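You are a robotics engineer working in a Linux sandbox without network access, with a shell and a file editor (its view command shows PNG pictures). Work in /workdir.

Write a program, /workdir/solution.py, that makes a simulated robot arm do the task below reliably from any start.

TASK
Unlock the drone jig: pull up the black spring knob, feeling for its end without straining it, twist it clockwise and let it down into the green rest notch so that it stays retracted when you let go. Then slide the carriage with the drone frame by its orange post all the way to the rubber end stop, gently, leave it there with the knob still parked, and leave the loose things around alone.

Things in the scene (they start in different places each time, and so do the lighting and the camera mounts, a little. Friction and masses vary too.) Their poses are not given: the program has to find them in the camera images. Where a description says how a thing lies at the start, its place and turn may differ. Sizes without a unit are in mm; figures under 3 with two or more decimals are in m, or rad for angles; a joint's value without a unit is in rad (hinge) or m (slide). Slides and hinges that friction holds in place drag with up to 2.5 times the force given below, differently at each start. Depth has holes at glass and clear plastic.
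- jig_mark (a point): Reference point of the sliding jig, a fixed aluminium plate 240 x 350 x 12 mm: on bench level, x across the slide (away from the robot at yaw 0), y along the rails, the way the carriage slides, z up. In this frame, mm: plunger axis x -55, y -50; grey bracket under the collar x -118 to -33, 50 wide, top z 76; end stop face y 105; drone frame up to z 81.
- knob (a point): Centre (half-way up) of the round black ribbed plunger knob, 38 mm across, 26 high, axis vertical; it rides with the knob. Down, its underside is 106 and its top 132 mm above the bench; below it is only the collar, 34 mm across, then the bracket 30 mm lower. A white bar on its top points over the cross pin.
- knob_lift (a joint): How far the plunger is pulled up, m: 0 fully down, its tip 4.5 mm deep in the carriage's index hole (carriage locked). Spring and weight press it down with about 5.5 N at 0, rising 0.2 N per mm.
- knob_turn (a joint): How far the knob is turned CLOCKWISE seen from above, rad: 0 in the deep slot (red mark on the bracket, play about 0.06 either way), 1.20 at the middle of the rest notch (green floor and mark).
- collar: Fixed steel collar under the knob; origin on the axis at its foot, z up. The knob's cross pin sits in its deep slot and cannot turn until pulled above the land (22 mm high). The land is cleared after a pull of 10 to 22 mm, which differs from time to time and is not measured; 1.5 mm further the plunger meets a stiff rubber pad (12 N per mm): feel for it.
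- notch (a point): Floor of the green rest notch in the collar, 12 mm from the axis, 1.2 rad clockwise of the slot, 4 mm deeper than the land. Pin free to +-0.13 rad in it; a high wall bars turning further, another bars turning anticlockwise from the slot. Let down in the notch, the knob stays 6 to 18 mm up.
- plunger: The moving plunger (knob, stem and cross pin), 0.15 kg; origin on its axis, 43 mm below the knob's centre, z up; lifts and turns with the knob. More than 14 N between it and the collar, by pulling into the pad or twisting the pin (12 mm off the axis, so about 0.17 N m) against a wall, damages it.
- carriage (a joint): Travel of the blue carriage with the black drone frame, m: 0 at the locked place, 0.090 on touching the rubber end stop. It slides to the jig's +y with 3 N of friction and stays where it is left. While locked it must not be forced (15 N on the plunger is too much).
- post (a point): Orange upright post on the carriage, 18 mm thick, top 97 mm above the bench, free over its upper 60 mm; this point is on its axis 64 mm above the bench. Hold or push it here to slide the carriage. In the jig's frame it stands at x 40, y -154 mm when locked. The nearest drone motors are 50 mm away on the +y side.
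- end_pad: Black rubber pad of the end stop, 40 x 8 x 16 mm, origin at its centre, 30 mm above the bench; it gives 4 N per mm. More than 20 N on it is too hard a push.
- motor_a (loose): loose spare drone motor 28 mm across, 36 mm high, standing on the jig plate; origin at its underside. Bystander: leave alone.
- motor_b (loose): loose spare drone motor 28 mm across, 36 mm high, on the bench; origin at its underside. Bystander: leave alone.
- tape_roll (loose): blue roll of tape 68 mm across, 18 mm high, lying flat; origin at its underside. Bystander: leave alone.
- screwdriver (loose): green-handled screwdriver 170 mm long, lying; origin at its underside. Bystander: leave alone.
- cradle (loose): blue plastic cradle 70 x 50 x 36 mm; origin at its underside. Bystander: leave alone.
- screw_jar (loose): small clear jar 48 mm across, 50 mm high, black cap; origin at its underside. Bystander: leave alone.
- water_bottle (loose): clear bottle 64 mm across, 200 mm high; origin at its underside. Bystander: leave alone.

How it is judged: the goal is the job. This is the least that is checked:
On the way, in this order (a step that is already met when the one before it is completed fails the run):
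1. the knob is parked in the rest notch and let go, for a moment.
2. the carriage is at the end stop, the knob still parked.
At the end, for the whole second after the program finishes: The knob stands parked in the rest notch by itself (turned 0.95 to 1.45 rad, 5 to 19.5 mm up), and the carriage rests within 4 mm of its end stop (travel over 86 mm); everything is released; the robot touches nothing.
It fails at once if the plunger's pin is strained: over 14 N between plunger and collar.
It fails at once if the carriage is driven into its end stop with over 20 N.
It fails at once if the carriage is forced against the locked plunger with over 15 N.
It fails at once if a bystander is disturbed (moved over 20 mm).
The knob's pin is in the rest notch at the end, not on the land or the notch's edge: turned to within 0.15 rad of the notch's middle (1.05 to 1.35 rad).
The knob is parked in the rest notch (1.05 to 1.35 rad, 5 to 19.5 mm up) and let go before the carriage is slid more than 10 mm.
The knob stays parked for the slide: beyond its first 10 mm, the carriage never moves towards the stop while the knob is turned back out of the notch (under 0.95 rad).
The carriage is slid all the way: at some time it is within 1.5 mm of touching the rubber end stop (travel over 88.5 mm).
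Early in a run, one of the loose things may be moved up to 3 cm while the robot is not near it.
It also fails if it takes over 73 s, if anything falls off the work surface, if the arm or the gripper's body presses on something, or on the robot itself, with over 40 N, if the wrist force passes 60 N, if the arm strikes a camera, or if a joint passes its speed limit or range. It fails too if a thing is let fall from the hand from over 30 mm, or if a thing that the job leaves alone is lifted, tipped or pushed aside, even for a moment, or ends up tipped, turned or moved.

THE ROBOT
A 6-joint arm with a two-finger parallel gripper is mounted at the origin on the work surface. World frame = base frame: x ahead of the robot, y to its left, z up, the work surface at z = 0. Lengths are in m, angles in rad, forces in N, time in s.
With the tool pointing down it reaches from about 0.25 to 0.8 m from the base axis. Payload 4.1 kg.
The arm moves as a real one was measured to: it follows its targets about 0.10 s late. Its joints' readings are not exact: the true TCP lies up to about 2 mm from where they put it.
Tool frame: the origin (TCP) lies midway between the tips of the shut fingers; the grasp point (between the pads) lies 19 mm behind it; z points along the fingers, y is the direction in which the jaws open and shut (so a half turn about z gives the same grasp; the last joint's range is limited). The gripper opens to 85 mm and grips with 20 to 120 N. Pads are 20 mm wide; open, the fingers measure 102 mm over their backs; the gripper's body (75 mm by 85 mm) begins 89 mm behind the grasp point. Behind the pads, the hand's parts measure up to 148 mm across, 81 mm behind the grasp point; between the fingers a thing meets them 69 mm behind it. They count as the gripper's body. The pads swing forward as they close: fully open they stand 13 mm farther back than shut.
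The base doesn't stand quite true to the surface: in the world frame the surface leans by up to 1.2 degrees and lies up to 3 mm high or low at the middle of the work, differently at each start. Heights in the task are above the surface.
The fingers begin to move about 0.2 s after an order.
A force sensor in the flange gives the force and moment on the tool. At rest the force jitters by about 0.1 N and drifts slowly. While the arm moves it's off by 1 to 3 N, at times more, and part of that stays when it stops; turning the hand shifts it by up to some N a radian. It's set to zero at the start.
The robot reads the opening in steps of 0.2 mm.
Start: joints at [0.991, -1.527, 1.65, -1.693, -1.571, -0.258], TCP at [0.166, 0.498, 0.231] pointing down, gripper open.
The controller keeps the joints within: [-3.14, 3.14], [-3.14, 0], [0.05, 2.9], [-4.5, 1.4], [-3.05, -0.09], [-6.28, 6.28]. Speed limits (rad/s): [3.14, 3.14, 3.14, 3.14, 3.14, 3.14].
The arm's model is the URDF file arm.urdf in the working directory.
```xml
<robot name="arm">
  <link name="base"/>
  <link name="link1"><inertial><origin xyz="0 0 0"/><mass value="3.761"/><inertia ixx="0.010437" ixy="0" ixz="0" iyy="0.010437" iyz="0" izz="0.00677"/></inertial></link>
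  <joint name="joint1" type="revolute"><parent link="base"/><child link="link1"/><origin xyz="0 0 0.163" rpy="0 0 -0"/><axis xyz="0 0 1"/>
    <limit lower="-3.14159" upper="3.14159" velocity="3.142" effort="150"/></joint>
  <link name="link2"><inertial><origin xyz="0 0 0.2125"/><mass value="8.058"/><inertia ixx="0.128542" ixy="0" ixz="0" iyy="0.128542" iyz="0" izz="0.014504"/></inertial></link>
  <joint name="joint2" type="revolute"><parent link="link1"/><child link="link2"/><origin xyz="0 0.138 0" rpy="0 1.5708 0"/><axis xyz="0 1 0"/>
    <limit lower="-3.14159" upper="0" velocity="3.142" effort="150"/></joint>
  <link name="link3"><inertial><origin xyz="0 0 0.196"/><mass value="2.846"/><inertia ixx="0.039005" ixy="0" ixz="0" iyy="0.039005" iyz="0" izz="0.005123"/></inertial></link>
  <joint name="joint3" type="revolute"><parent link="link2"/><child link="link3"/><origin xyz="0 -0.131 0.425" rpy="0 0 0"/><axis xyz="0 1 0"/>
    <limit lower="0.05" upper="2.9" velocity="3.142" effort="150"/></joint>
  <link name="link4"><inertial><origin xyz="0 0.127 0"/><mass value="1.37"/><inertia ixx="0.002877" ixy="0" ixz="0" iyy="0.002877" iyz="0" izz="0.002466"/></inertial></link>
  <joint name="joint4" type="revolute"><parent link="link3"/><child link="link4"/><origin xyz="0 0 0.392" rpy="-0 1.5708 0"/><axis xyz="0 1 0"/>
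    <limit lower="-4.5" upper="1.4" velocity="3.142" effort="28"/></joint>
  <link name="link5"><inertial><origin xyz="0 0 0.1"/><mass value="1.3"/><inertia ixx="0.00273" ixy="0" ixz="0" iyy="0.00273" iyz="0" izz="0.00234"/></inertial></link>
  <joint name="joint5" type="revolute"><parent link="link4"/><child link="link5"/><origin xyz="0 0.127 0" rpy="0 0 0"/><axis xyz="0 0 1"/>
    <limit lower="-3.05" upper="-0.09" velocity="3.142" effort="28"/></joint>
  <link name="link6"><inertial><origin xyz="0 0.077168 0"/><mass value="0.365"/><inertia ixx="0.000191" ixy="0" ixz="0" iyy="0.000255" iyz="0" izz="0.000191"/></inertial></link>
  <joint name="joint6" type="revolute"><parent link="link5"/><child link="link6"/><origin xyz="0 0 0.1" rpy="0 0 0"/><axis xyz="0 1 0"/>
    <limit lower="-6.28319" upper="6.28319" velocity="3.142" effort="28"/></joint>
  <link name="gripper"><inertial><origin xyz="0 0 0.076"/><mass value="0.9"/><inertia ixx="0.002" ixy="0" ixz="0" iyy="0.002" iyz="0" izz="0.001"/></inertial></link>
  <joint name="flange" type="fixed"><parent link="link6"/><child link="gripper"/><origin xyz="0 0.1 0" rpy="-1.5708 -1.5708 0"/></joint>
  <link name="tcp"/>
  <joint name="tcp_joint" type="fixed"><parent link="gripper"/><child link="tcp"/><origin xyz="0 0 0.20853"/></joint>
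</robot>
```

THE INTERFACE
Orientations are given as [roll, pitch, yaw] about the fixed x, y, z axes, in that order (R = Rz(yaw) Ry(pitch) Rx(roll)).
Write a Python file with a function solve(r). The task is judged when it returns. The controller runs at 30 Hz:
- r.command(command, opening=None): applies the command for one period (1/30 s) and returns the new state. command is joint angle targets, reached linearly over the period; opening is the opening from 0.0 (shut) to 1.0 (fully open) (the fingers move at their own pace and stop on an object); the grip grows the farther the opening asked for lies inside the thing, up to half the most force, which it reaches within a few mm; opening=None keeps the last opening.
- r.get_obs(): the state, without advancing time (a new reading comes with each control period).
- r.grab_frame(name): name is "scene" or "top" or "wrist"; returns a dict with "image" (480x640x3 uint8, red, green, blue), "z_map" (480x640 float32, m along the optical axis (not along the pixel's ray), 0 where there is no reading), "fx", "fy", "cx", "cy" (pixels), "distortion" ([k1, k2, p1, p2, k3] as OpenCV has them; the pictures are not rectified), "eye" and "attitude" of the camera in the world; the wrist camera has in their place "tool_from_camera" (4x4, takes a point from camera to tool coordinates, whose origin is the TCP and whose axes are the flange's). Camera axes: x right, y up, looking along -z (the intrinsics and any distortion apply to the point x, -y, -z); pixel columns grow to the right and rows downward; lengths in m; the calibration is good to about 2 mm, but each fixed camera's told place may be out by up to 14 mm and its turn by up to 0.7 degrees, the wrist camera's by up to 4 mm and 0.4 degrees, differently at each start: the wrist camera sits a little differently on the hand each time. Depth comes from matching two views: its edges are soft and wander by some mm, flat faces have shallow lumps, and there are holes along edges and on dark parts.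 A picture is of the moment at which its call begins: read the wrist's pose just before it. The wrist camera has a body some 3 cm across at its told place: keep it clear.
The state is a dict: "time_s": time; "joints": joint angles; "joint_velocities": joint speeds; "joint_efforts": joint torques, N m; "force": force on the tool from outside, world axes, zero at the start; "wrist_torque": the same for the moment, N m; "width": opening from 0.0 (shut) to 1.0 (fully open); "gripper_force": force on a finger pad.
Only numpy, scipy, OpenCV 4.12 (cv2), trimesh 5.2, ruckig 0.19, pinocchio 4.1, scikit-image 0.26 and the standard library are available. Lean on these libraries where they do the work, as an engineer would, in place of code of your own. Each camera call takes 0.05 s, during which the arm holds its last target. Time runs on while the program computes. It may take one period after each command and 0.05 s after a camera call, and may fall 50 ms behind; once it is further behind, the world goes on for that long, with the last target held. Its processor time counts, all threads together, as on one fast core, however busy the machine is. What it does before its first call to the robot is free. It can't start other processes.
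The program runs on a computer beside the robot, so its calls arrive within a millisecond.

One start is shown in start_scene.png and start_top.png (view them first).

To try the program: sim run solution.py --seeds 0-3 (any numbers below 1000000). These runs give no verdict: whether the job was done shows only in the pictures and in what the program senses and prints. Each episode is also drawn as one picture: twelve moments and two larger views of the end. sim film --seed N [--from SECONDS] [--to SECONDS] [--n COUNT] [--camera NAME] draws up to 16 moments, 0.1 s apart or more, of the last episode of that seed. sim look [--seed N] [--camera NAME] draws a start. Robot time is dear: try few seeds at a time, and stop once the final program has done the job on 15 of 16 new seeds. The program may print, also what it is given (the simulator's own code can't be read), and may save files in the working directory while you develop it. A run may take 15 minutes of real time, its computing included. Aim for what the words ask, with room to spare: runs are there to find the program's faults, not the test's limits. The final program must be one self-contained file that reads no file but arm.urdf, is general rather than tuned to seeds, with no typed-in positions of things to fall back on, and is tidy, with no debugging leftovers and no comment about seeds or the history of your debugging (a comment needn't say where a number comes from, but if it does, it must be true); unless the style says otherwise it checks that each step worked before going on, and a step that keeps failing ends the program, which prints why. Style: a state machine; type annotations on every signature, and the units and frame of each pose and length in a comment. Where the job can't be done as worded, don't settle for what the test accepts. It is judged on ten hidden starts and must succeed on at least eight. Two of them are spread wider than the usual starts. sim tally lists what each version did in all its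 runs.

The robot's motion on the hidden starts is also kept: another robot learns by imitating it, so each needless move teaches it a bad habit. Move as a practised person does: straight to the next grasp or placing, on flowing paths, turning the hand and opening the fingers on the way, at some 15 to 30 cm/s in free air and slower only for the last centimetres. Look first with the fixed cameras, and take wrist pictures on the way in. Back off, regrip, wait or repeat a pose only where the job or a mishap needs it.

```bash
cd /workdir; ls -la; sim --help; nproc; python -V
```

View /workdir/start_scene.png

View /workdir/start_top.png

```text
total 792
drwxr-xr-x  3 agent agent   4096 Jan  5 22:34 .
drwxr-xr-x 23 root  root    4096 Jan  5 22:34 ..
-rw-r--r--  1 agent agent   2854 Jan  1  1970 arm.urdf
drwxr-xr-x  2 agent agent   4096 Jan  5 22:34 pics
-rw-r--r--  1 agent agent 424724 Jan  1  1970 start_scene.png
-rw-r--r--  1 agent agent 367206 Jan  1  1970 start_top.png
usage: sim [-h] {run,look,film,tally} ...

positional arguments:
  {run,look,film,tally}

options:
  -h, --help            show this help message and exit
4
Python 3.13.15
```

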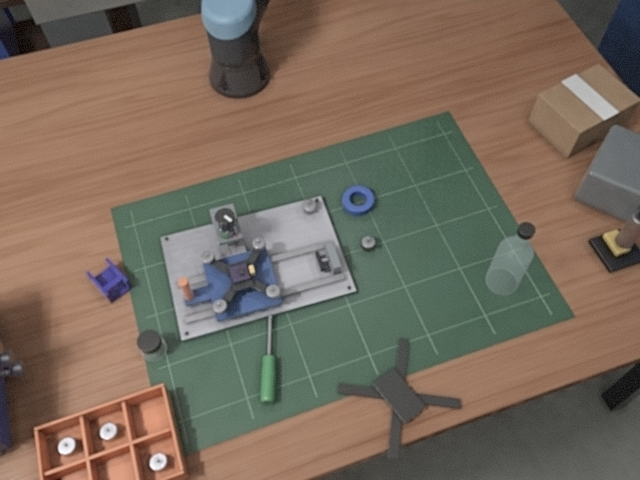

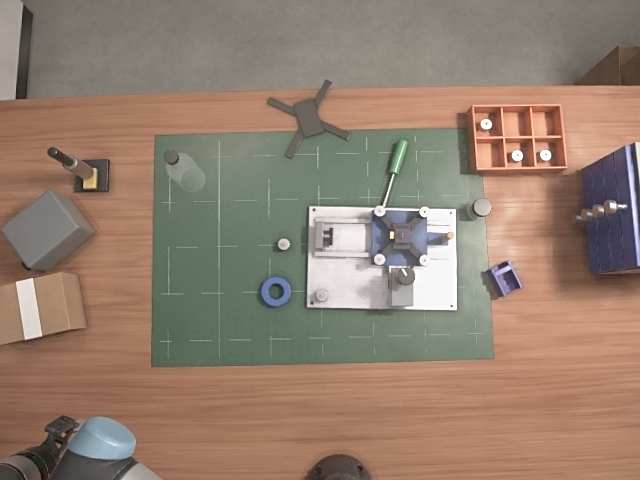

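```bash
cd /workdir; sim run -h; sim look -h; sim film -h; sim tally -h; ls pics; mkdir -p dev
cat > dev/cap.py <<'E'
import pickle, time, numpy as np
def solve(r):
    o=r.get_obs(); print(o)
    d={n:r.grab_frame(n) for n in ("scene","top","wrist")}
    for n in d: print(n,{k:v for k,v in d[n].items() if k not in("image","z_map")})
    d['obs']=o
    pickle.dump(d,open('/workdir/dev/cap_%d.pkl'%(int(abs(d['top']['eye'][0])*1e7)%100000),'wb'))
E
sim run dev/cap.py --seeds 0-5; ls dev pics
```

```text
usage: sim run [-h] [--seeds SEEDS] [--film] program

positional arguments:
  program

options:
  -h, --help     show this help message and exit
  --seeds SEEDS
  --film
usage: sim look [-h] [--seed SEED] [--camera CAMERA]

options:
  -h, --help       show this help message and exit
  --seed SEED
  --camera CAMERA
usage: sim film [-h] [--seed SEED] [--from START] [--to STOP] [--n N]
                [--camera CAMERA]

options:
  -h, --help       show this help message and exit
  --seed SEED
  --from START
  --to STOP
  --n N
  --camera CAMERA
usage: sim tally [-h] [program]

positional arguments:
  program

options:
  -h, --help  show this help message and exit
seed 0: ran (1.45 s)
  peaks (forces smoothed over 0.04 s; joint_speed as a share of its limit): {'wrist_N': 0.03, 'joint_speed': 0.0}
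  printed:
    {'time_s': 0.0, 'joints': array([ 0.990876, -1.527108,  1.649652, -1.693188, -1.5708  , -0.258168]), 'joint_velocities': array([ 0.00083387, -0.00054522, -0.00139734, -0.00058626, -0.00132567,
           -0.00020812]), 'joint_efforts': array([-1.63859777e-02, -2.52720474e+01, -2.29147833e+01, -2.50297799e+00,
           -1.43200911e-02,  3.04341205e-03]), 'force': array([0., 0., 0.]), 'wrist_torque': array([-6.07989976e-05, -8.55461320e-04,  5.17477449e-04]), 'gripper_force': 0.0, 'width': 0.9994730679156908}
    scene {'fx': 653.2311519966331, 'fy': 653.2311519966331, 'cx': 318.56931165337653, 'cy': 237.44449035753917, 'distortion': array([0.07703025, 0.        , 0.        , 0.        , 0.        ]), 'eye': array([ 1.17391333, -0.19265851,  1.2144882 ]), 'attitude': array([ 0.53690238, -0.0177715 ,  1.25555367])}
    top {'fx': 529.8238274518251, 'fy': 529.8238274518251, 'cx': 317.8357005092077, 'cy': 239.30559211812258, 'distortion': array([-0.07124731,  0.        ,  0.        ,  0.        ,  0.        ]), 'eye': array([0.43135761, 0.00368647, 1.2329902 ]), 'attitude': array([ 0.12328975,  0.00976715, -1.58381874])}
    wrist {'fx': 419.37956527978713, 'fy': 419.37956527978713, 'cx': 319.9619241281283, 'cy': 233.5562352030277, 'distortion': array([-0.05456921,  0.        ,  0.        ,  0.        ,  0.        ]), 'tool_from_camera': array([[ 9.79217192e-04,  9.65113394e-01,  2.61830438e-01,
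             7.73679752e-02],
           [ 9.99999451e-01, -8.47730129e-04, -6.15134567e-04,
            -2.21499768e-02],
           [-3.71713058e-04,  2.61830896e-01, -9.65113695e-01,
            -1.89161788e-01],
           [ 0.00000000e+00,  0.00000000e+00,  0.00000000e+00,
             1.00000000e+00]])}
seed 1: ran (1.45 s)
  peaks (forces smoothed over 0.04 s; joint_speed as a share of its limit): {'wrist_N': 0.02, 'joint_speed': 0.0}
  printed:
    {'time_s': 0.0, 'joints': array([ 0.9909  , -1.527084,  1.649604, -1.693224, -1.570788, -0.258084]), 'joint_velocities': array([-0.00032896,  0.00023635, -0.00065888, -0.00072271,  0.00211324,
            0.00117868]), 'joint_efforts': array([-4.98047432e-01, -2.44997162e+01, -2.29902790e+01, -2.53403190e+00,
           -1.76367439e-02,  7.12203357e-03]), 'force': array([0., 0., 0.]), 'wrist_torque': array([0.00991528, 0.00660981, 0.00373619]), 'gripper_force': 0.0, 'width': 0.9994730679156908}
    scene {'fx': 653.2311519966331, 'fy': 653.2311519966331, 'cx': 318.56931165337653, 'cy': 237.44449035753917, 'distortion': array([0.07703025, 0.        , 0.        , 0.        , 0.        ]), 'eye': array([ 1.19899214, -0.1969287 ,  1.15803393]), 'attitude': array([ 0.56296568, -0.00304352,  1.22004714])}
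    top {'fx': 529.8238274518251, 'fy': 529.8238274518251, 'cx': 317.8357005092077, 'cy': 239.30559211812258, 'distortion': array([-0.07124731,  0.        ,  0.        ,  0.        ,  0.        ]), 'eye': array([0.42417717, 0.03237137, 1.24744136]), 'attitude': array([ 0.11694197,  0.00721667, -1.59067576])}
    wrist {'fx': 419.37956527978713, 'fy': 419.37956527978713, 'cx': 319.9619241281283, 'cy': 233.5562352030277, 'distortion': array([-0.05456921,  0.        ,  0.        ,  0.        ,  0.        ]), 'tool_from_camera': array([[ 9.79217192e-04,  9.65113394e-01,  2.61830438e-01,
             7.73676563e-02],
           [ 9.99999451e-01, -8.47730129e-04, -6.15134567e-04,
            -2.21475150e-02],
           [-3.71713058e-04,  2.61830896e-01, -9.65113695e-01,
            -1.89157290e-01],
           [ 0.00000000e+00,  0.00000000e+00,  0.00000000e+00,
             1.00000000e+00]])}
seed 2: ran (1.45 s)
  peaks (forces smoothed over 0.04 s; joint_speed as a share of its limit): {'wrist_N': 0.02, 'joint_speed': 0.0}
  printed:
    {'time_s': 0.0, 'joints': array([ 0.990948, -1.527084,  1.649628, -1.693188, -1.570824, -0.25806 ]), 'joint_velocities': array([-0.00044889, -0.00065857,  0.00032403,  0.00128372,  0.00034394,
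           -0.00095239]), 'joint_efforts': array([ 1.00575647e-01, -2.54695136e+01, -2.28941388e+01, -2.49522025e+00,
           -1.06925665e-02, -5.60802073e-03]), 'force': array([0., 0., 0.]), 'wrist_torque': array([-0.00015221,  0.00144047,  0.00108625]), 'gripper_force': 0.0, 'width': 0.9994730679156908}
    scene {'fx': 653.2311519966331, 'fy': 653.2311519966331, 'cx': 318.56931165337653, 'cy': 237.44449035753917, 'distortion': array([0.07703025, 0.        , 0.        , 0.        , 0.        ]), 'eye': array([ 1.18602585, -0.18305989,  1.19104431]), 'attitude': array([ 0.53218381, -0.0101613 ,  1.26506599])}
    top {'fx': 529.8238274518251, 'fy': 529.8238274518251, 'cx': 317.8357005092077, 'cy': 239.30559211812258, 'distortion': array([-0.07124731,  0.        ,  0.        ,  0.        ,  0.        ]), 'eye': array([0.41754569, 0.02666612, 1.25843778]), 'attitude': array([ 0.13573033, -0.01087441, -1.55764475])}
    wrist {'fx': 419.37956527978713, 'fy': 419.37956527978713, 'cx': 319.9619241281283, 'cy': 233.5562352030277, 'distortion': array([-0.05456921,  0.        ,  0.        ,  0.        ,  0.        ]), 'tool_from_camera': array([[ 9.79217192e-04,  9.65113394e-01,  2.61830438e-01,
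             7.73735845e-02],
           [ 9.99999451e-01, -8.47730129e-04, -6.15134567e-04,
            -2.21380242e-02],
           [-3.71713058e-04,  2.61830896e-01, -9.65113695e-01,
            -1.89155201e-01],
           [ 0.00000000e+00,  0.00000000e+00,  0.00000000e+00,
             1.00000000e+00]])}
seed 3: ran (1.45 s)
  peaks (forces smoothed over 0.04 s; joint_speed as a share of its limit): {'wrist_N': 0.02, 'joint_speed': 0.0}
  printed:
    {'time_s': 0.0, 'joints': array([ 0.990912, -1.527096,  1.649592, -1.6932  , -1.570752, -0.258096]), 'joint_velocities': array([-7.09425305e-04,  7.07115458e-04,  8.46935547e-05,  1.26384387e-03,
           -5.17888315e-04, -9.35623322e-04]), 'joint_efforts': array([ 5.79830784e-01, -2.55639362e+01, -2.28850984e+01, -2.48303743e+00,
            2.33495896e-02, -1.11197386e-03]), 'force': array([0., 0., 0.]), 'wrist_torque': array([-0.00780575,  0.0012226 ,  0.00595052]), 'gripper_force': 0.0, 'width': 0.9994730679156908}
    scene {'fx': 653.2311519966331, 'fy': 653.2311519966331, 'cx': 318.56931165337653, 'cy': 237.44449035753917, 'distortion': array([0.07703025, 0.        , 0.        , 0.        , 0.        ]), 'eye': array([ 1.16825737, -0.18705678,  1.20281723]), 'attitude': array([ 0.51161226, -0.00567516,  1.25800121])}
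    top {'fx': 529.8238274518251, 'fy': 529.8238274518251, 'cx': 317.8357005092077, 'cy': 239.30559211812258, 'distortion': array([-0.07124731,  0.        ,  0.        ,  0.        ,  0.        ]), 'eye': array([0.40913981, 0.02060313, 1.25348809]), 'attitude': array([ 0.11853273,  0.00862248, -1.54705384])}
    wrist {'fx': 419.37956527978713, 'fy': 419.37956527978713, 'cx': 319.9619241281283, 'cy': 233.5562352030277, 'distortion': array([-0.05456921,  0.        ,  0.        ,  0.        ,  0.        ]), 'tool_from_camera': array([[ 9.79217192e-04,  9.65113394e-01,  2.61830438e-01,
             7.73692780e-02],
           [ 9.99999451e-01, -8.47730129e-04, -6.15134567e-04,
            -2.21461029e-02],
           [-3.71713058e-04,  2.61830896e-01, -9.65113695e-01,
            -1.89158584e-01],
           [ 0.00000000e+00,  0.00000000e+00,  0.00000000e+00,
             1.00000000e+00]])}
seed 4: ran (1.45 s)
  peaks (forces smoothed over 0.04 s; joint_speed as a share of its limit): {'wrist_N': 0.02, 'joint_speed': 0.0}
  printed:
    {'time_s': 0.0, 'joints': array([ 0.990912, -1.527084,  1.649616, -1.693176, -1.570788, -0.258108]), 'joint_velocities': array([-5.48040727e-05,  3.58256317e-04, -4.87991659e-04, -8.17735597e-04,
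           -7.53934118e-04,  3.38193372e-04]), 'joint_efforts': array([-3.56516495e-01, -2.45387112e+01, -2.29951174e+01, -2.53145170e+00,
           -2.31043992e-02, -4.19331204e-03]), 'force': array([0., 0., 0.]), 'wrist_torque': array([ 0.00138468, -0.00258981,  0.01211905]), 'gripper_force': 0.0, 'width': 0.9994730679156908}
    scene {'fx': 653.2311519966331, 'fy': 653.2311519966331, 'cx': 318.56931165337653, 'cy': 237.44449035753917, 'distortion': array([0.07703025, 0.        , 0.        , 0.        , 0.        ]), 'eye': array([ 1.20285884, -0.15326727,  1.19671615]), 'attitude': array([0.5664897 , 0.01416016, 1.258986  ])}
    top {'fx': 529.8238274518251, 'fy': 529.8238274518251, 'cx': 317.8357005092077, 'cy': 239.30559211812258, 'distortion': array([-0.07124731,  0.        ,  0.        ,  0.        ,  0.        ]), 'eye': array([0.42088902, 0.02114293, 1.24977656]), 'attitude': array([ 0.1239519 ,  0.01193532, -1.56431095])}
    wrist {'fx': 419.37956527978713, 'fy': 419.37956527978713, 'cx': 319.9619241281283, 'cy': 233.5562352030277, 'distortion': array([-0.05456921,  0.        ,  0.        ,  0.        ,  0.        ]), 'tool_from_camera': array([[ 9.79217192e-04,  9.65113394e-01,  2.61830438e-01,
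             7.73657399e-02],
           [ 9.99999451e-01, -8.47730129e-04, -6.15134567e-04,
            -2.21498078e-02],
           [-3.71713058e-04,  2.61830896e-01, -9.65113695e-01,
            -1.89156718e-01],
           [ 0.00000000e+00,  0.00000000e+00,  0.00000000e+00,
             1.00000000e+00]])}
seed 5: ran (1.45 s)
  peaks (forces smoothed over 0.04 s; joint_speed as a share of its limit): {'wrist_N': 0.01, 'joint_speed': 0.0}
  printed:
    {'time_s': 0.0, 'joints': array([ 0.990924, -1.52712 ,  1.649604, -1.693248, -1.570776, -0.258144]), 'joint_velocities': array([ 2.01643627e-04,  1.42316709e-03, -1.09332449e-03, -3.27089671e-04,
           -3.25454936e-04,  3.90416598e-05]), 'joint_efforts': array([-1.82652972e-02, -2.55129611e+01, -2.29008640e+01, -2.48783391e+00,
           -2.81983617e-02,  3.50383569e-03]), 'force': array([0., 0., 0.]), 'wrist_torque': array([-0.01166326, -0.0041021 , -0.00099504]), 'gripper_force': 0.0, 'width': 0.9994730679156908}
    scene {'fx': 653.2311519966331, 'fy': 653.2311519966331, 'cx': 318.56931165337653, 'cy': 237.44449035753917, 'distortion': array([0.07703025, 0.        , 0.        , 0.        , 0.        ]), 'eye': array([ 1.18407188, -0.20680235,  1.19200339]), 'attitude': array([ 0.53595407, -0.02188934,  1.26122111])}
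    top {'fx': 529.8238274518251, 'fy': 529.8238274518251, 'cx': 317.8357005092077, 'cy': 239.30559211812258, 'distortion': array([-0.07124731,  0.        ,  0.        ,  0.        ,  0.        ]), 'eye': array([0.41809215, 0.01901808, 1.2343172 ]), 'attitude': array([ 1.20590262e-01,  8.02419289e-05, -1.59230784e+00])}
    wrist {'fx': 419.37956527978713, 'fy': 419.37956527978713, 'cx': 319.9619241281283, 'cy': 233.5562352030277, 'distortion': array([-0.05456921,  0.        ,  0.        ,  0.        ,  0.        ]), 'tool_from_camera': array([[ 9.79217192e-04,  9.65113394e-01,  2.61830438e-01,
             7.73738778e-02],
           [ 9.99999451e-01, -8.47730129e-04, -6.15134566e-04,
            -2.21393226e-02],
           [-3.71713058e-04,  2.61830896e-01, -9.65113695e-01,
            -1.89157873e-01],
           [ 0.00000000e+00,  0.00000000e+00,  0.00000000e+00,
             1.00000000e+00]])}
6 run
dev:
cap.py
cap_13576.pkl
cap_41771.pkl
cap_75456.pkl
cap_80921.pkl
cap_8890.pkl
cap_91398.pkl

pics:
```

```bash
cd /workdir; cat > dev/v.py <<'E'
import pickle,glob,cv2,numpy as np,os
from scipy.spatial.transform import Rotation as R
def cloud(f,T=None):
    u,v=np.meshgrid(np.arange(640.),np.arange(480.))
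    K=np.array([[f['fx'],0,f['cx']],[0,f['fy'],f['cy']],[0,0,1]])
    n=cv2.undistortPoints(np.stack([u,v],-1).reshape(-1,1,2),K,f['distortion']).reshape(480,640,2)
    z=f['z_map']; P=np.stack([n[...,0]*z,-n[...,1]*z,-z],-1)
    if T is None: return P@R.from_euler('xyz',f['attitude']).as_matrix().T+f['eye']
    return P@T[:3,:3].T+T[:3,3]
if __name__=='__main__':
  fs=sorted(glob.glob('dev/cap_*.pkl'),key=os.path.getmtime)
  D=[pickle.load(open(f,'rb')) for f in fs]
  cv2.imwrite('dev/a.png',np.vstack([np.hstack([d['top']['image'] for d in D[i:i+3]]) for i in (0,3)])[...,::-1])
  rows=[]
  for d in D[:3]:
    row=[]
    for c in('top','scene'):
      P=cloud(d[c]);h=cv2.applyColorMap(np.clip((P[...,2]+.02)/.16*255,0,255).astype('u1'),cv2.COLORMAP_TURBO);h[d[c]['z_map']==0]=0
      row.append(h)
    rows.append(np.hstack(row+[d['wrist']['image'][...,::-1]]))
  cv2.imwrite('dev/b.png',np.vstack(rows))
E
python dev/v.py
```

View /workdir/dev/a.png

View /workdir/dev/b.png

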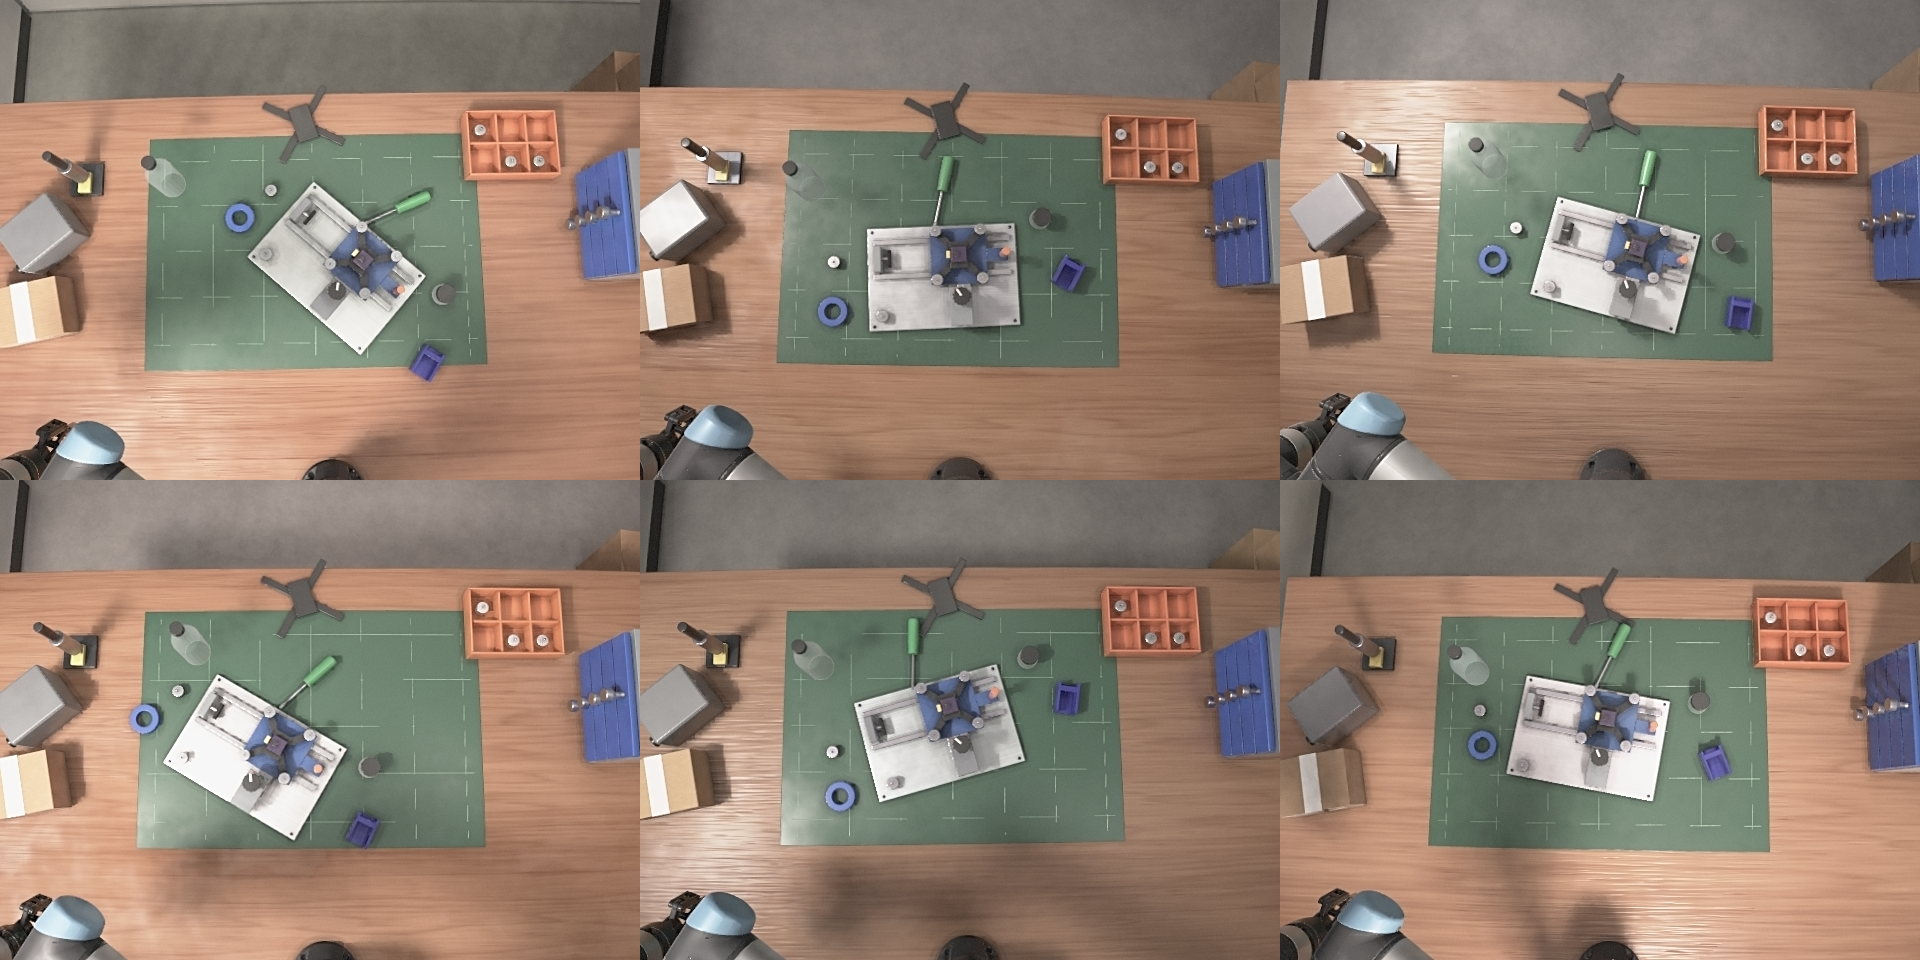

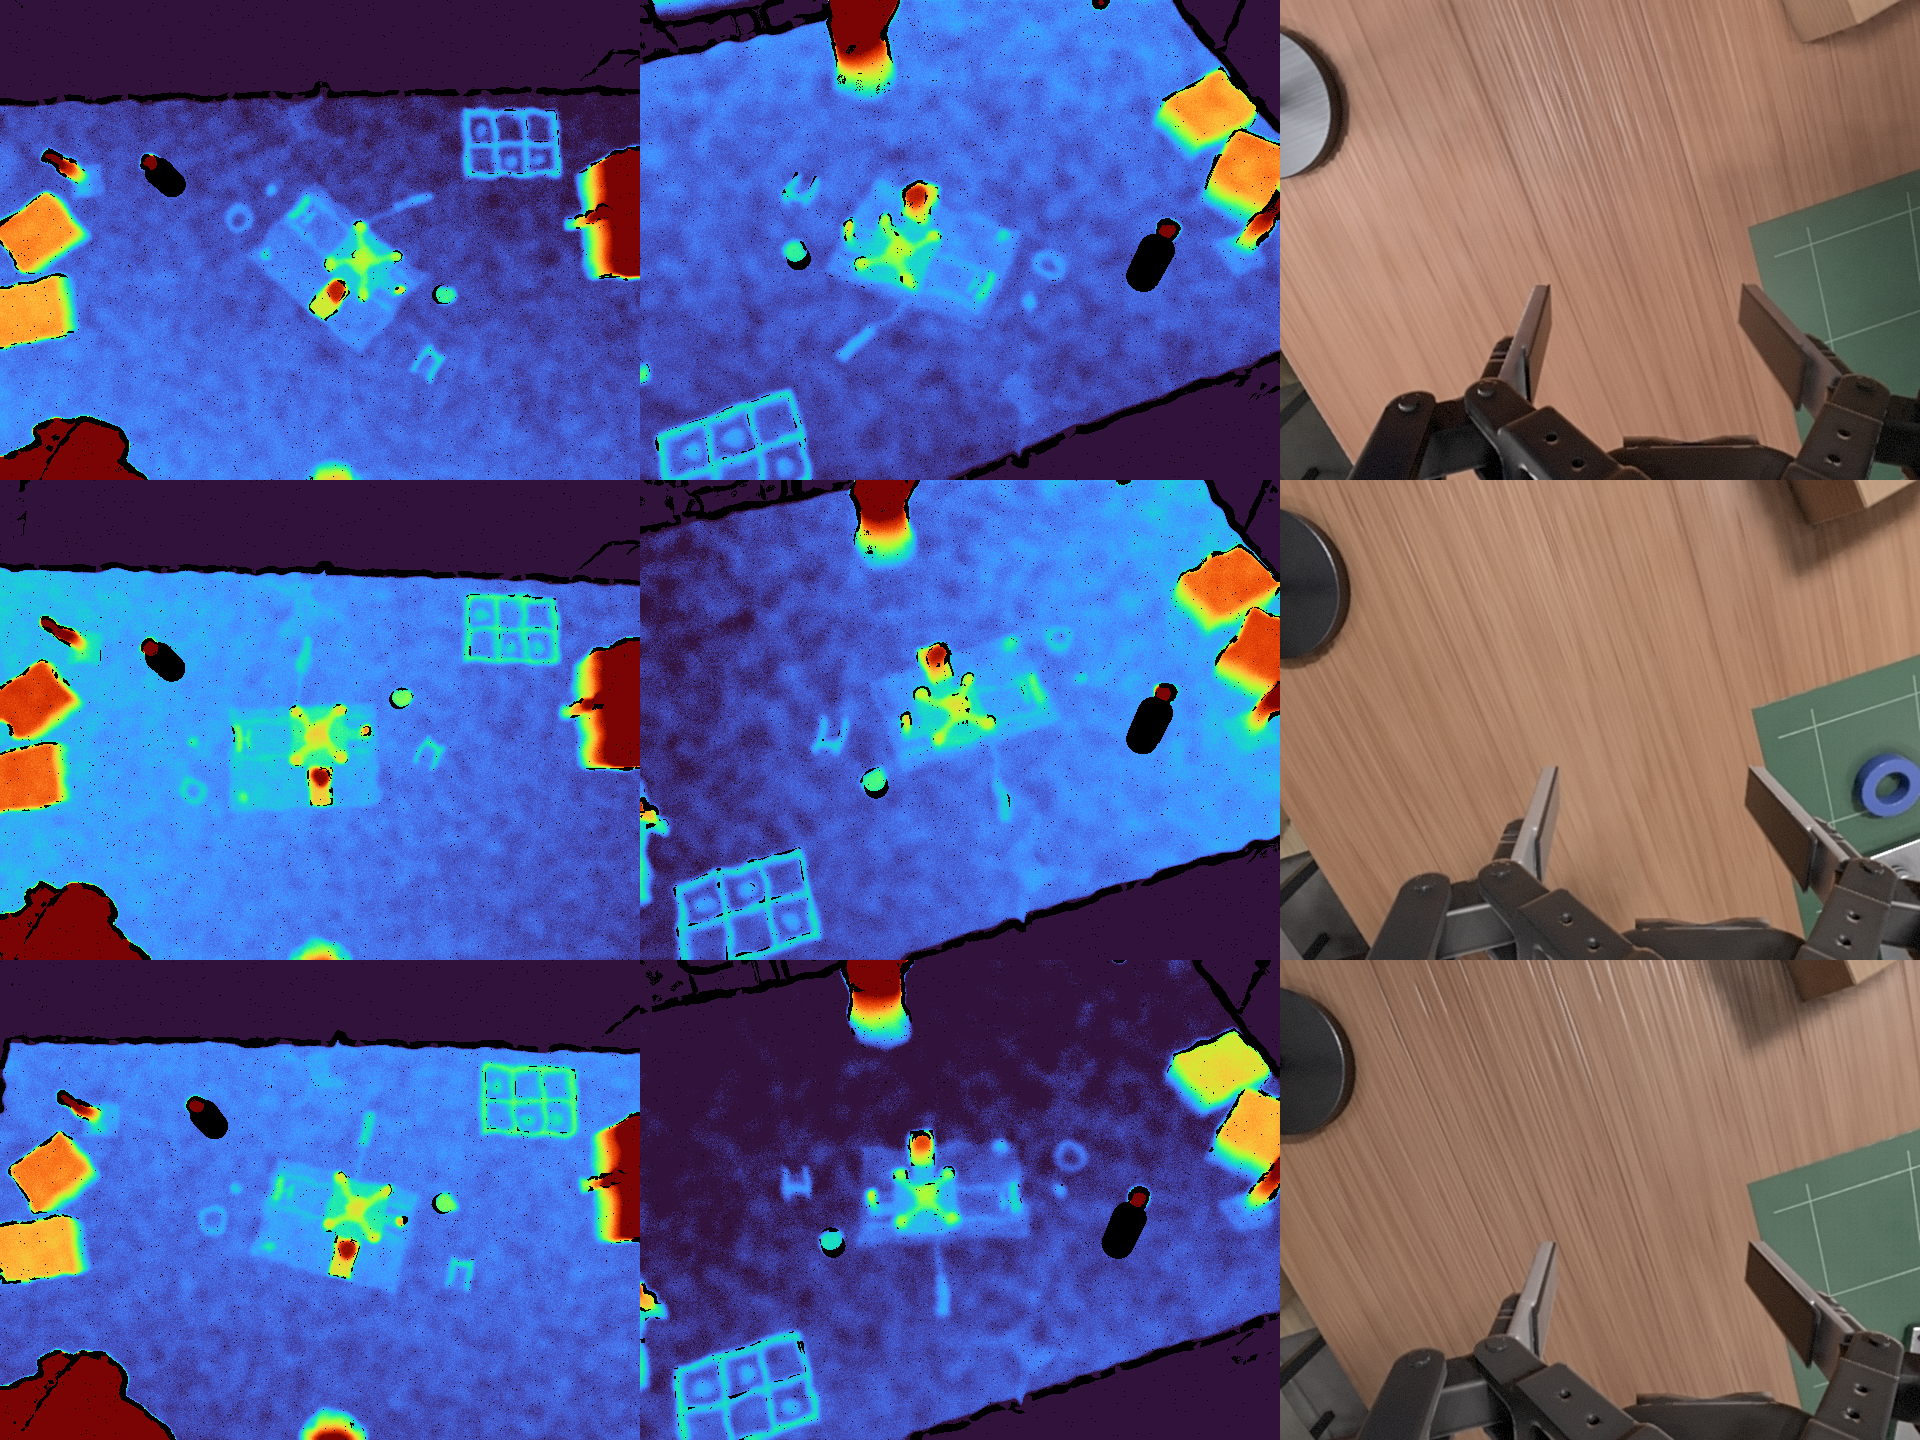

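```bash
cd /workdir; cat > dev/base.py <<'E'
import numpy as np, cv2, pinocchio as pin, time
from scipy.spatial.transform import Rotation
cv2.setNumThreads(1)
model=pin.buildModelFromUrdf('arm.urdf'); data=model.createData(); fid=model.getFrameId('tcp')
def fk(q):
    pin.framesForwardKinematics(model,data,np.asarray(q)); return data.oMf[fid].homogeneous.copy()
def ik(T,q):
    q=q.copy()
    for _ in range(20):
        e=pin.log6(np.linalg.inv(fk(q))@T).vector
        if np.linalg.norm(e)<1e-7:break
        q+=np.linalg.solve(pin.computeFrameJacobian(model,data,q,fid),e)
    return q
def pose(p):
    T=np.eye(4);T[:3,:3]=Rotation.from_euler('xyz',[np.pi,0,p[3]]).as_matrix();T[:3,3]=p[:3];return T
def cloud(f,step=2):
    u,v=np.meshgrid(np.arange(0,640.,step),np.arange(0,480.,step))
    K=np.array([[f['fx'],0,f['cx']],[0,f['fy'],f['cy']],[0,0,1]])
    n=cv2.undistortPoints(np.stack([u,v],-1).reshape(-1,1,2),K,f['distortion']).reshape(-1,2)
    z=f['z_map'][::step,::step].ravel(); P=np.stack([n[...,0]*z,-n[...,1]*z,-z],-1)[z>0]
    return P@Rotation.from_euler('xyz',f['attitude']).as_matrix().T+f['eye']
def coarse(f):
    P=cloud(f); rr=np.hypot(P[:,0],P[:,1]); P=P[(rr>.2)&(rr<.95)&(P[:,0]>.1)&(P[:,2]>-.06)]
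    A=np.c_[P[:,:2],np.ones(len(P))]; c=np.array([0,0,np.median(P[:,2])])
    for tol in(.025,.012,.007,.005):
        m=abs(P[:,2]-A@c)<tol; c=np.linalg.lstsq(A[m][::4],P[m,2][::4],rcond=None)[0]
    h=P[:,2]-A@c
    from scipy.spatial import cKDTree
    from scipy import ndimage
    cell=.005; ij=((P[:,:2]+[0,1])/cell).astype(int); H=np.full((200,400),np.nan); o=np.argsort(h); H[ij[o,0],ij[o,1]]=h[o]
    H=H[tuple(ndimage.distance_transform_edt(np.isnan(H),return_distances=False,return_indices=True))]
    n,lab,st,cen=cv2.connectedComponentsWithStats((H>.112).astype('u1'))
    g=np.stack(np.meshgrid(np.arange(-.14,.141,.01),np.arange(-.195,.196,.01)),-1).reshape(-1,2);x,y=g.T
    M=np.where((abs(x)<.12)&(abs(y)<.175),.012,0)
    M[(abs(x-.04)<.06)&(abs(y+.05)<.06)]=.055
    M[(x>-.118)&(x<-.033)&(abs(y+.05)<.025)]=.076
    M[np.hypot(x+.055,y+.05)<.019]=.132; M[np.hypot(x-.04,y+.154)<.011]=.09
    res=[]
    for k in range(1,n):
        if not 15<st[k,4]<120: continue
        kn=(cen[k][::-1]+.5)*cell-[0,1]
        yaw=np.radians(np.arange(-180,180,2.)); z=(x+.055+1j*(y+.05))[None]*np.exp(1j*yaw)[:,None]+kn[0]+1j*(kn[1]+1)
        S=H[np.clip((z.real/cell).astype(int),0,199),np.clip((z.imag/cell).astype(int),0,399)]
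        e=np.minimum(abs(S-M),.03).mean(1); res.append((e.min(),kn,yaw[e.argmin()],np.median(e)))
    res.sort(key=lambda t:t[0]); return res,c
E
cat > dev/t.py <<'E'
exec(open('dev/base.py').read())
import pickle,glob,os
for f in sorted(glob.glob('dev/cap_*.pkl'),key=os.path.getmtime):
    d=pickle.load(open(f,'rb'));t=time.time();print(coarse(d['top']),time.time()-t); print('   ',coarse(d['scene']))
T=fk(d['obs']['joints']);print(T,Rotation.from_matrix(T[:3,:3]).as_euler('xyz'))
E
python dev/t.py
cp dev/base.py dev/cap2.py; cat >> dev/cap2.py <<'E'
import pickle
def solve(r):
    o=r.get_obs(); q=o['joints'].copy(); top=r.grab_frame('top'); res,c=coarse(top); _,kn,yaw,_=res[0]
    T=fk(q); p=np.r_[T[:3,3],np.arctan2(T[1,0],T[0,0])]; shots=[];log=[]
    def shot():
        o=r.get_obs(); shots.append((fk(o['joints']),r.grab_frame('wrist'),o))
    shot()
    for g,dur in(([*kn,.24,yaw+np.pi/2+1.2],3),([*kn,.2,yaw+np.pi/2+1.2],.7),([*kn,.16,yaw+np.pi/2+1.2],.7),([*kn,.16,yaw+np.pi/2],1.5),([*kn,.16,yaw+np.pi/2+1.2-np.pi],2)):
        g=np.array(g)
        for s in np.r_[np.linspace(0,1,int(dur*30)),np.ones(12)]:
            q=ik(pose(p+(g-p)*s**3*(10-15*s+6*s*s)),q); o=r.command(q); log.append((q,o))
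        p=g; shot()
    pickle.dump(dict(top=top,shots=shots,log=log,kn=kn,yaw=yaw),open('/workdir/dev/w_%d.pkl'%(int(abs(top['eye'][0])*1e7)%100000),'wb'))
E
```

```text
([(np.float64(0.007255826199183064), array([4.47916667e-01, 1.04166667e-04]), np.float64(-0.7330382858376184), np.float64(0.012401122307460887)), (np.float64(0.01170673585818257), array([0.72502336, 0.39595794]), np.float64(-2.5830872929516078), np.float64(0.012305094649344529)), (np.float64(0.0124633714821109), array([0.19446629, 0.49311798]), np.float64(-1.4660765716752369), np.float64(0.01406661684768068))], array([-0.01889465,  0.00925906,  0.00363398])) 0.07244682312011719
    ([(np.float64(0.00827207254321537), array([ 0.45728873, -0.01264085]), np.float64(-0.767944870877505), np.float64(0.012992459551345207)), (np.float64(0.011428648289173575), array([0.72019231, 0.38442308]), np.float64(2.9670597283903604), np.float64(0.012369547608723257))], array([-0.01279327,  0.00517828,  0.00371042]))
([(np.float64(0.007101756399279445), array([0.44807143, 0.00978571]), np.float64(0.06981317007977318), np.float64(0.012507569588113276)), (np.float64(0.011739967368143237), array([0.71230392, 0.37186275]), np.float64(-2.2689280275926285), np.float64(0.012400059340750728)), (np.float64(0.013147463093241833), array([0.20681579, 0.47734211]), np.float64(-1.53588974175501), np.float64(0.014731532133495004))], array([0.00923555, 0.01692015, 0.00242313])) 0.025402307510375977
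    ([(np.float64(0.008103211645241479), array([0.43186364, 0.02077273]), np.float64(0.03490658503988659), np.float64(0.012741347698343945))], array([ 0.00370898,  0.02463158, -0.0017568 ]))
([(np.float64(0.0069528179286498645), array([ 0.43728261, -0.03086957]), np.float64(-0.24434609527920614), np.float64(0.012543727060167426)), (np.float64(0.011653338593277647), array([0.73741453, 0.29989316]), np.float64(1.6755160819145565), np.float64(0.012258708634637374)), (np.float64(0.012105832944342816), array([0.74841837, 0.57984694]), np.float64(-1.0471975511965976), np.float64(0.01632082961655401))], array([ 0.01759222, -0.00183962, -0.00724534])) 0.023125886917114258
    ([(np.float64(0.008139480467448805), array([ 0.43322727, -0.02259091]), np.float64(-0.24434609527920614), np.float64(0.01270262672103593)), (np.float64(0.011254154229570882), array([0.71776882, 0.30787634]), np.float64(1.7453292519943295), np.float64(0.011792882579272232)), (np.float64(0.018456099102183064), array([0.71228261, 0.65902174]), np.float64(-2.129301687433082), np.float64(0.02293929189827882))], array([ 0.02405366,  0.00148128, -0.02618777]))
([(np.float64(0.007302510690032969), array([0.44236842, 0.15210526]), np.float64(-0.5235987755982988), np.float64(0.01232562004984638)), (np.float64(0.011494827491461204), array([0.75367117, 0.30448198]), np.float64(0.8726646259971648), np.float64(0.012241372706017013)), (np.float64(0.012183379728148173), array([0.22121429, 0.47792857]), np.float64(-1.5707963267948966), np.float64(0.01380190541097296))], array([-0.00240232,  0.01329079,  0.01616085])) 0.02464747428894043
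    ([(np.float64(0.007721319551256092), array([0.4215, 0.1542]), np.float64(-0.5585053606381855), np.float64(0.012829185300077395)), (np.float64(0.010610832079024636), array([0.055     , 0.55772727]), np.float64(1.5707963267948966), np.float64(0.011732118604981565)), (np.float64(0.01128426708437123), array([0.72117925, 0.3079717 ]), np.float64(2.234021442552742), np.float64(0.01247014437741876)), (np.float64(0.015120819710729235), array([0.73072581, 0.5933871 ]), np.float64(-1.710422666954443), np.float64(0.018142924638636294))], array([-0.00732276,  0.01944553,  0.02629846]))
([(np.float64(0.007019816166623557), array([0.5027381 , 0.01452381]), np.float64(0.20943951023931956), np.float64(0.012265011485892456)), (np.float64(0.011835990067018524), array([0.70835859, 0.34472222]), np.float64(1.6057029118347832), np.float64(0.012431028606705422)), (np.float64(0.0120994640781305), array([0.20698529, 0.47970588]), np.float64(2.0245819323134224), np.float64(0.013180383411401908))], array([-0.00026911,  0.01743548, -0.00418637])) 0.02316141128540039
    ([(np.float64(0.008454015228695974), array([ 4.92107843e-01, -4.90196078e-05]), np.float64(0.2792526803190927), np.float64(0.012617598772270911)), (np.float64(0.017338512112682128), array([0.70840909, 0.66045455]), np.float64(-2.0943951023931953), np.float64(0.02245767628220532))], array([-0.00454319,  0.01349708,  0.00339859]))
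([(np.float64(0.006738487126484815), array([0.48105263, 0.03236842]), np.float64(-0.20943951023931956), np.float64(0.012327380924626655)), (np.float64(0.011330695501826308), array([0.70216387, 0.34636555]), np.float64(1.6057029118347832), np.float64(0.012299235165767086)), (np.float64(0.0130070817543308), array([0.19585526, 0.47907895]), np.float64(-1.4660765716752369), np.float64(0.01474171707398147))], array([-0.01511403, -0.00292769,  0.00218435])) 0.02396106719970703
    ([(np.float64(0.008207018493271255), array([0.47213636, 0.02968182]), np.float64(-0.24434609527920614), np.float64(0.012780915947164767)), (np.float64(0.011105664841140317), array([0.67166667, 0.3475    ]), np.float64(2.827433388230814), np.float64(0.01249681240618862)), (np.float64(0.012074907898115734), array([0.05128049, 0.53      ]), np.float64(-1.9547687622336491), np.float64(0.012523293312954844)), (np.float64(0.015441988902446739), array([0.70862613, 0.61452703]), np.float64(-1.117010721276371), np.float64(0.01840058889650383))], array([-0.01692268, -0.00297835,  0.02181686]))
[[ 3.16248725e-01  9.48676307e-01 -9.09701862e-05  1.66023628e-01]
 [ 9.48676299e-01 -3.16248734e-01 -1.30169962e-04  4.98031358e-01]
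 [-1.52258365e-04 -4.51351751e-05 -9.99999987e-01  2.31134126e-01]
 [ 0.00000000e+00  0.00000000e+00  0.00000000e+00  1.00000000e+00]] [-3.14154752e+00  1.52258366e-04  1.24902368e+00]
```

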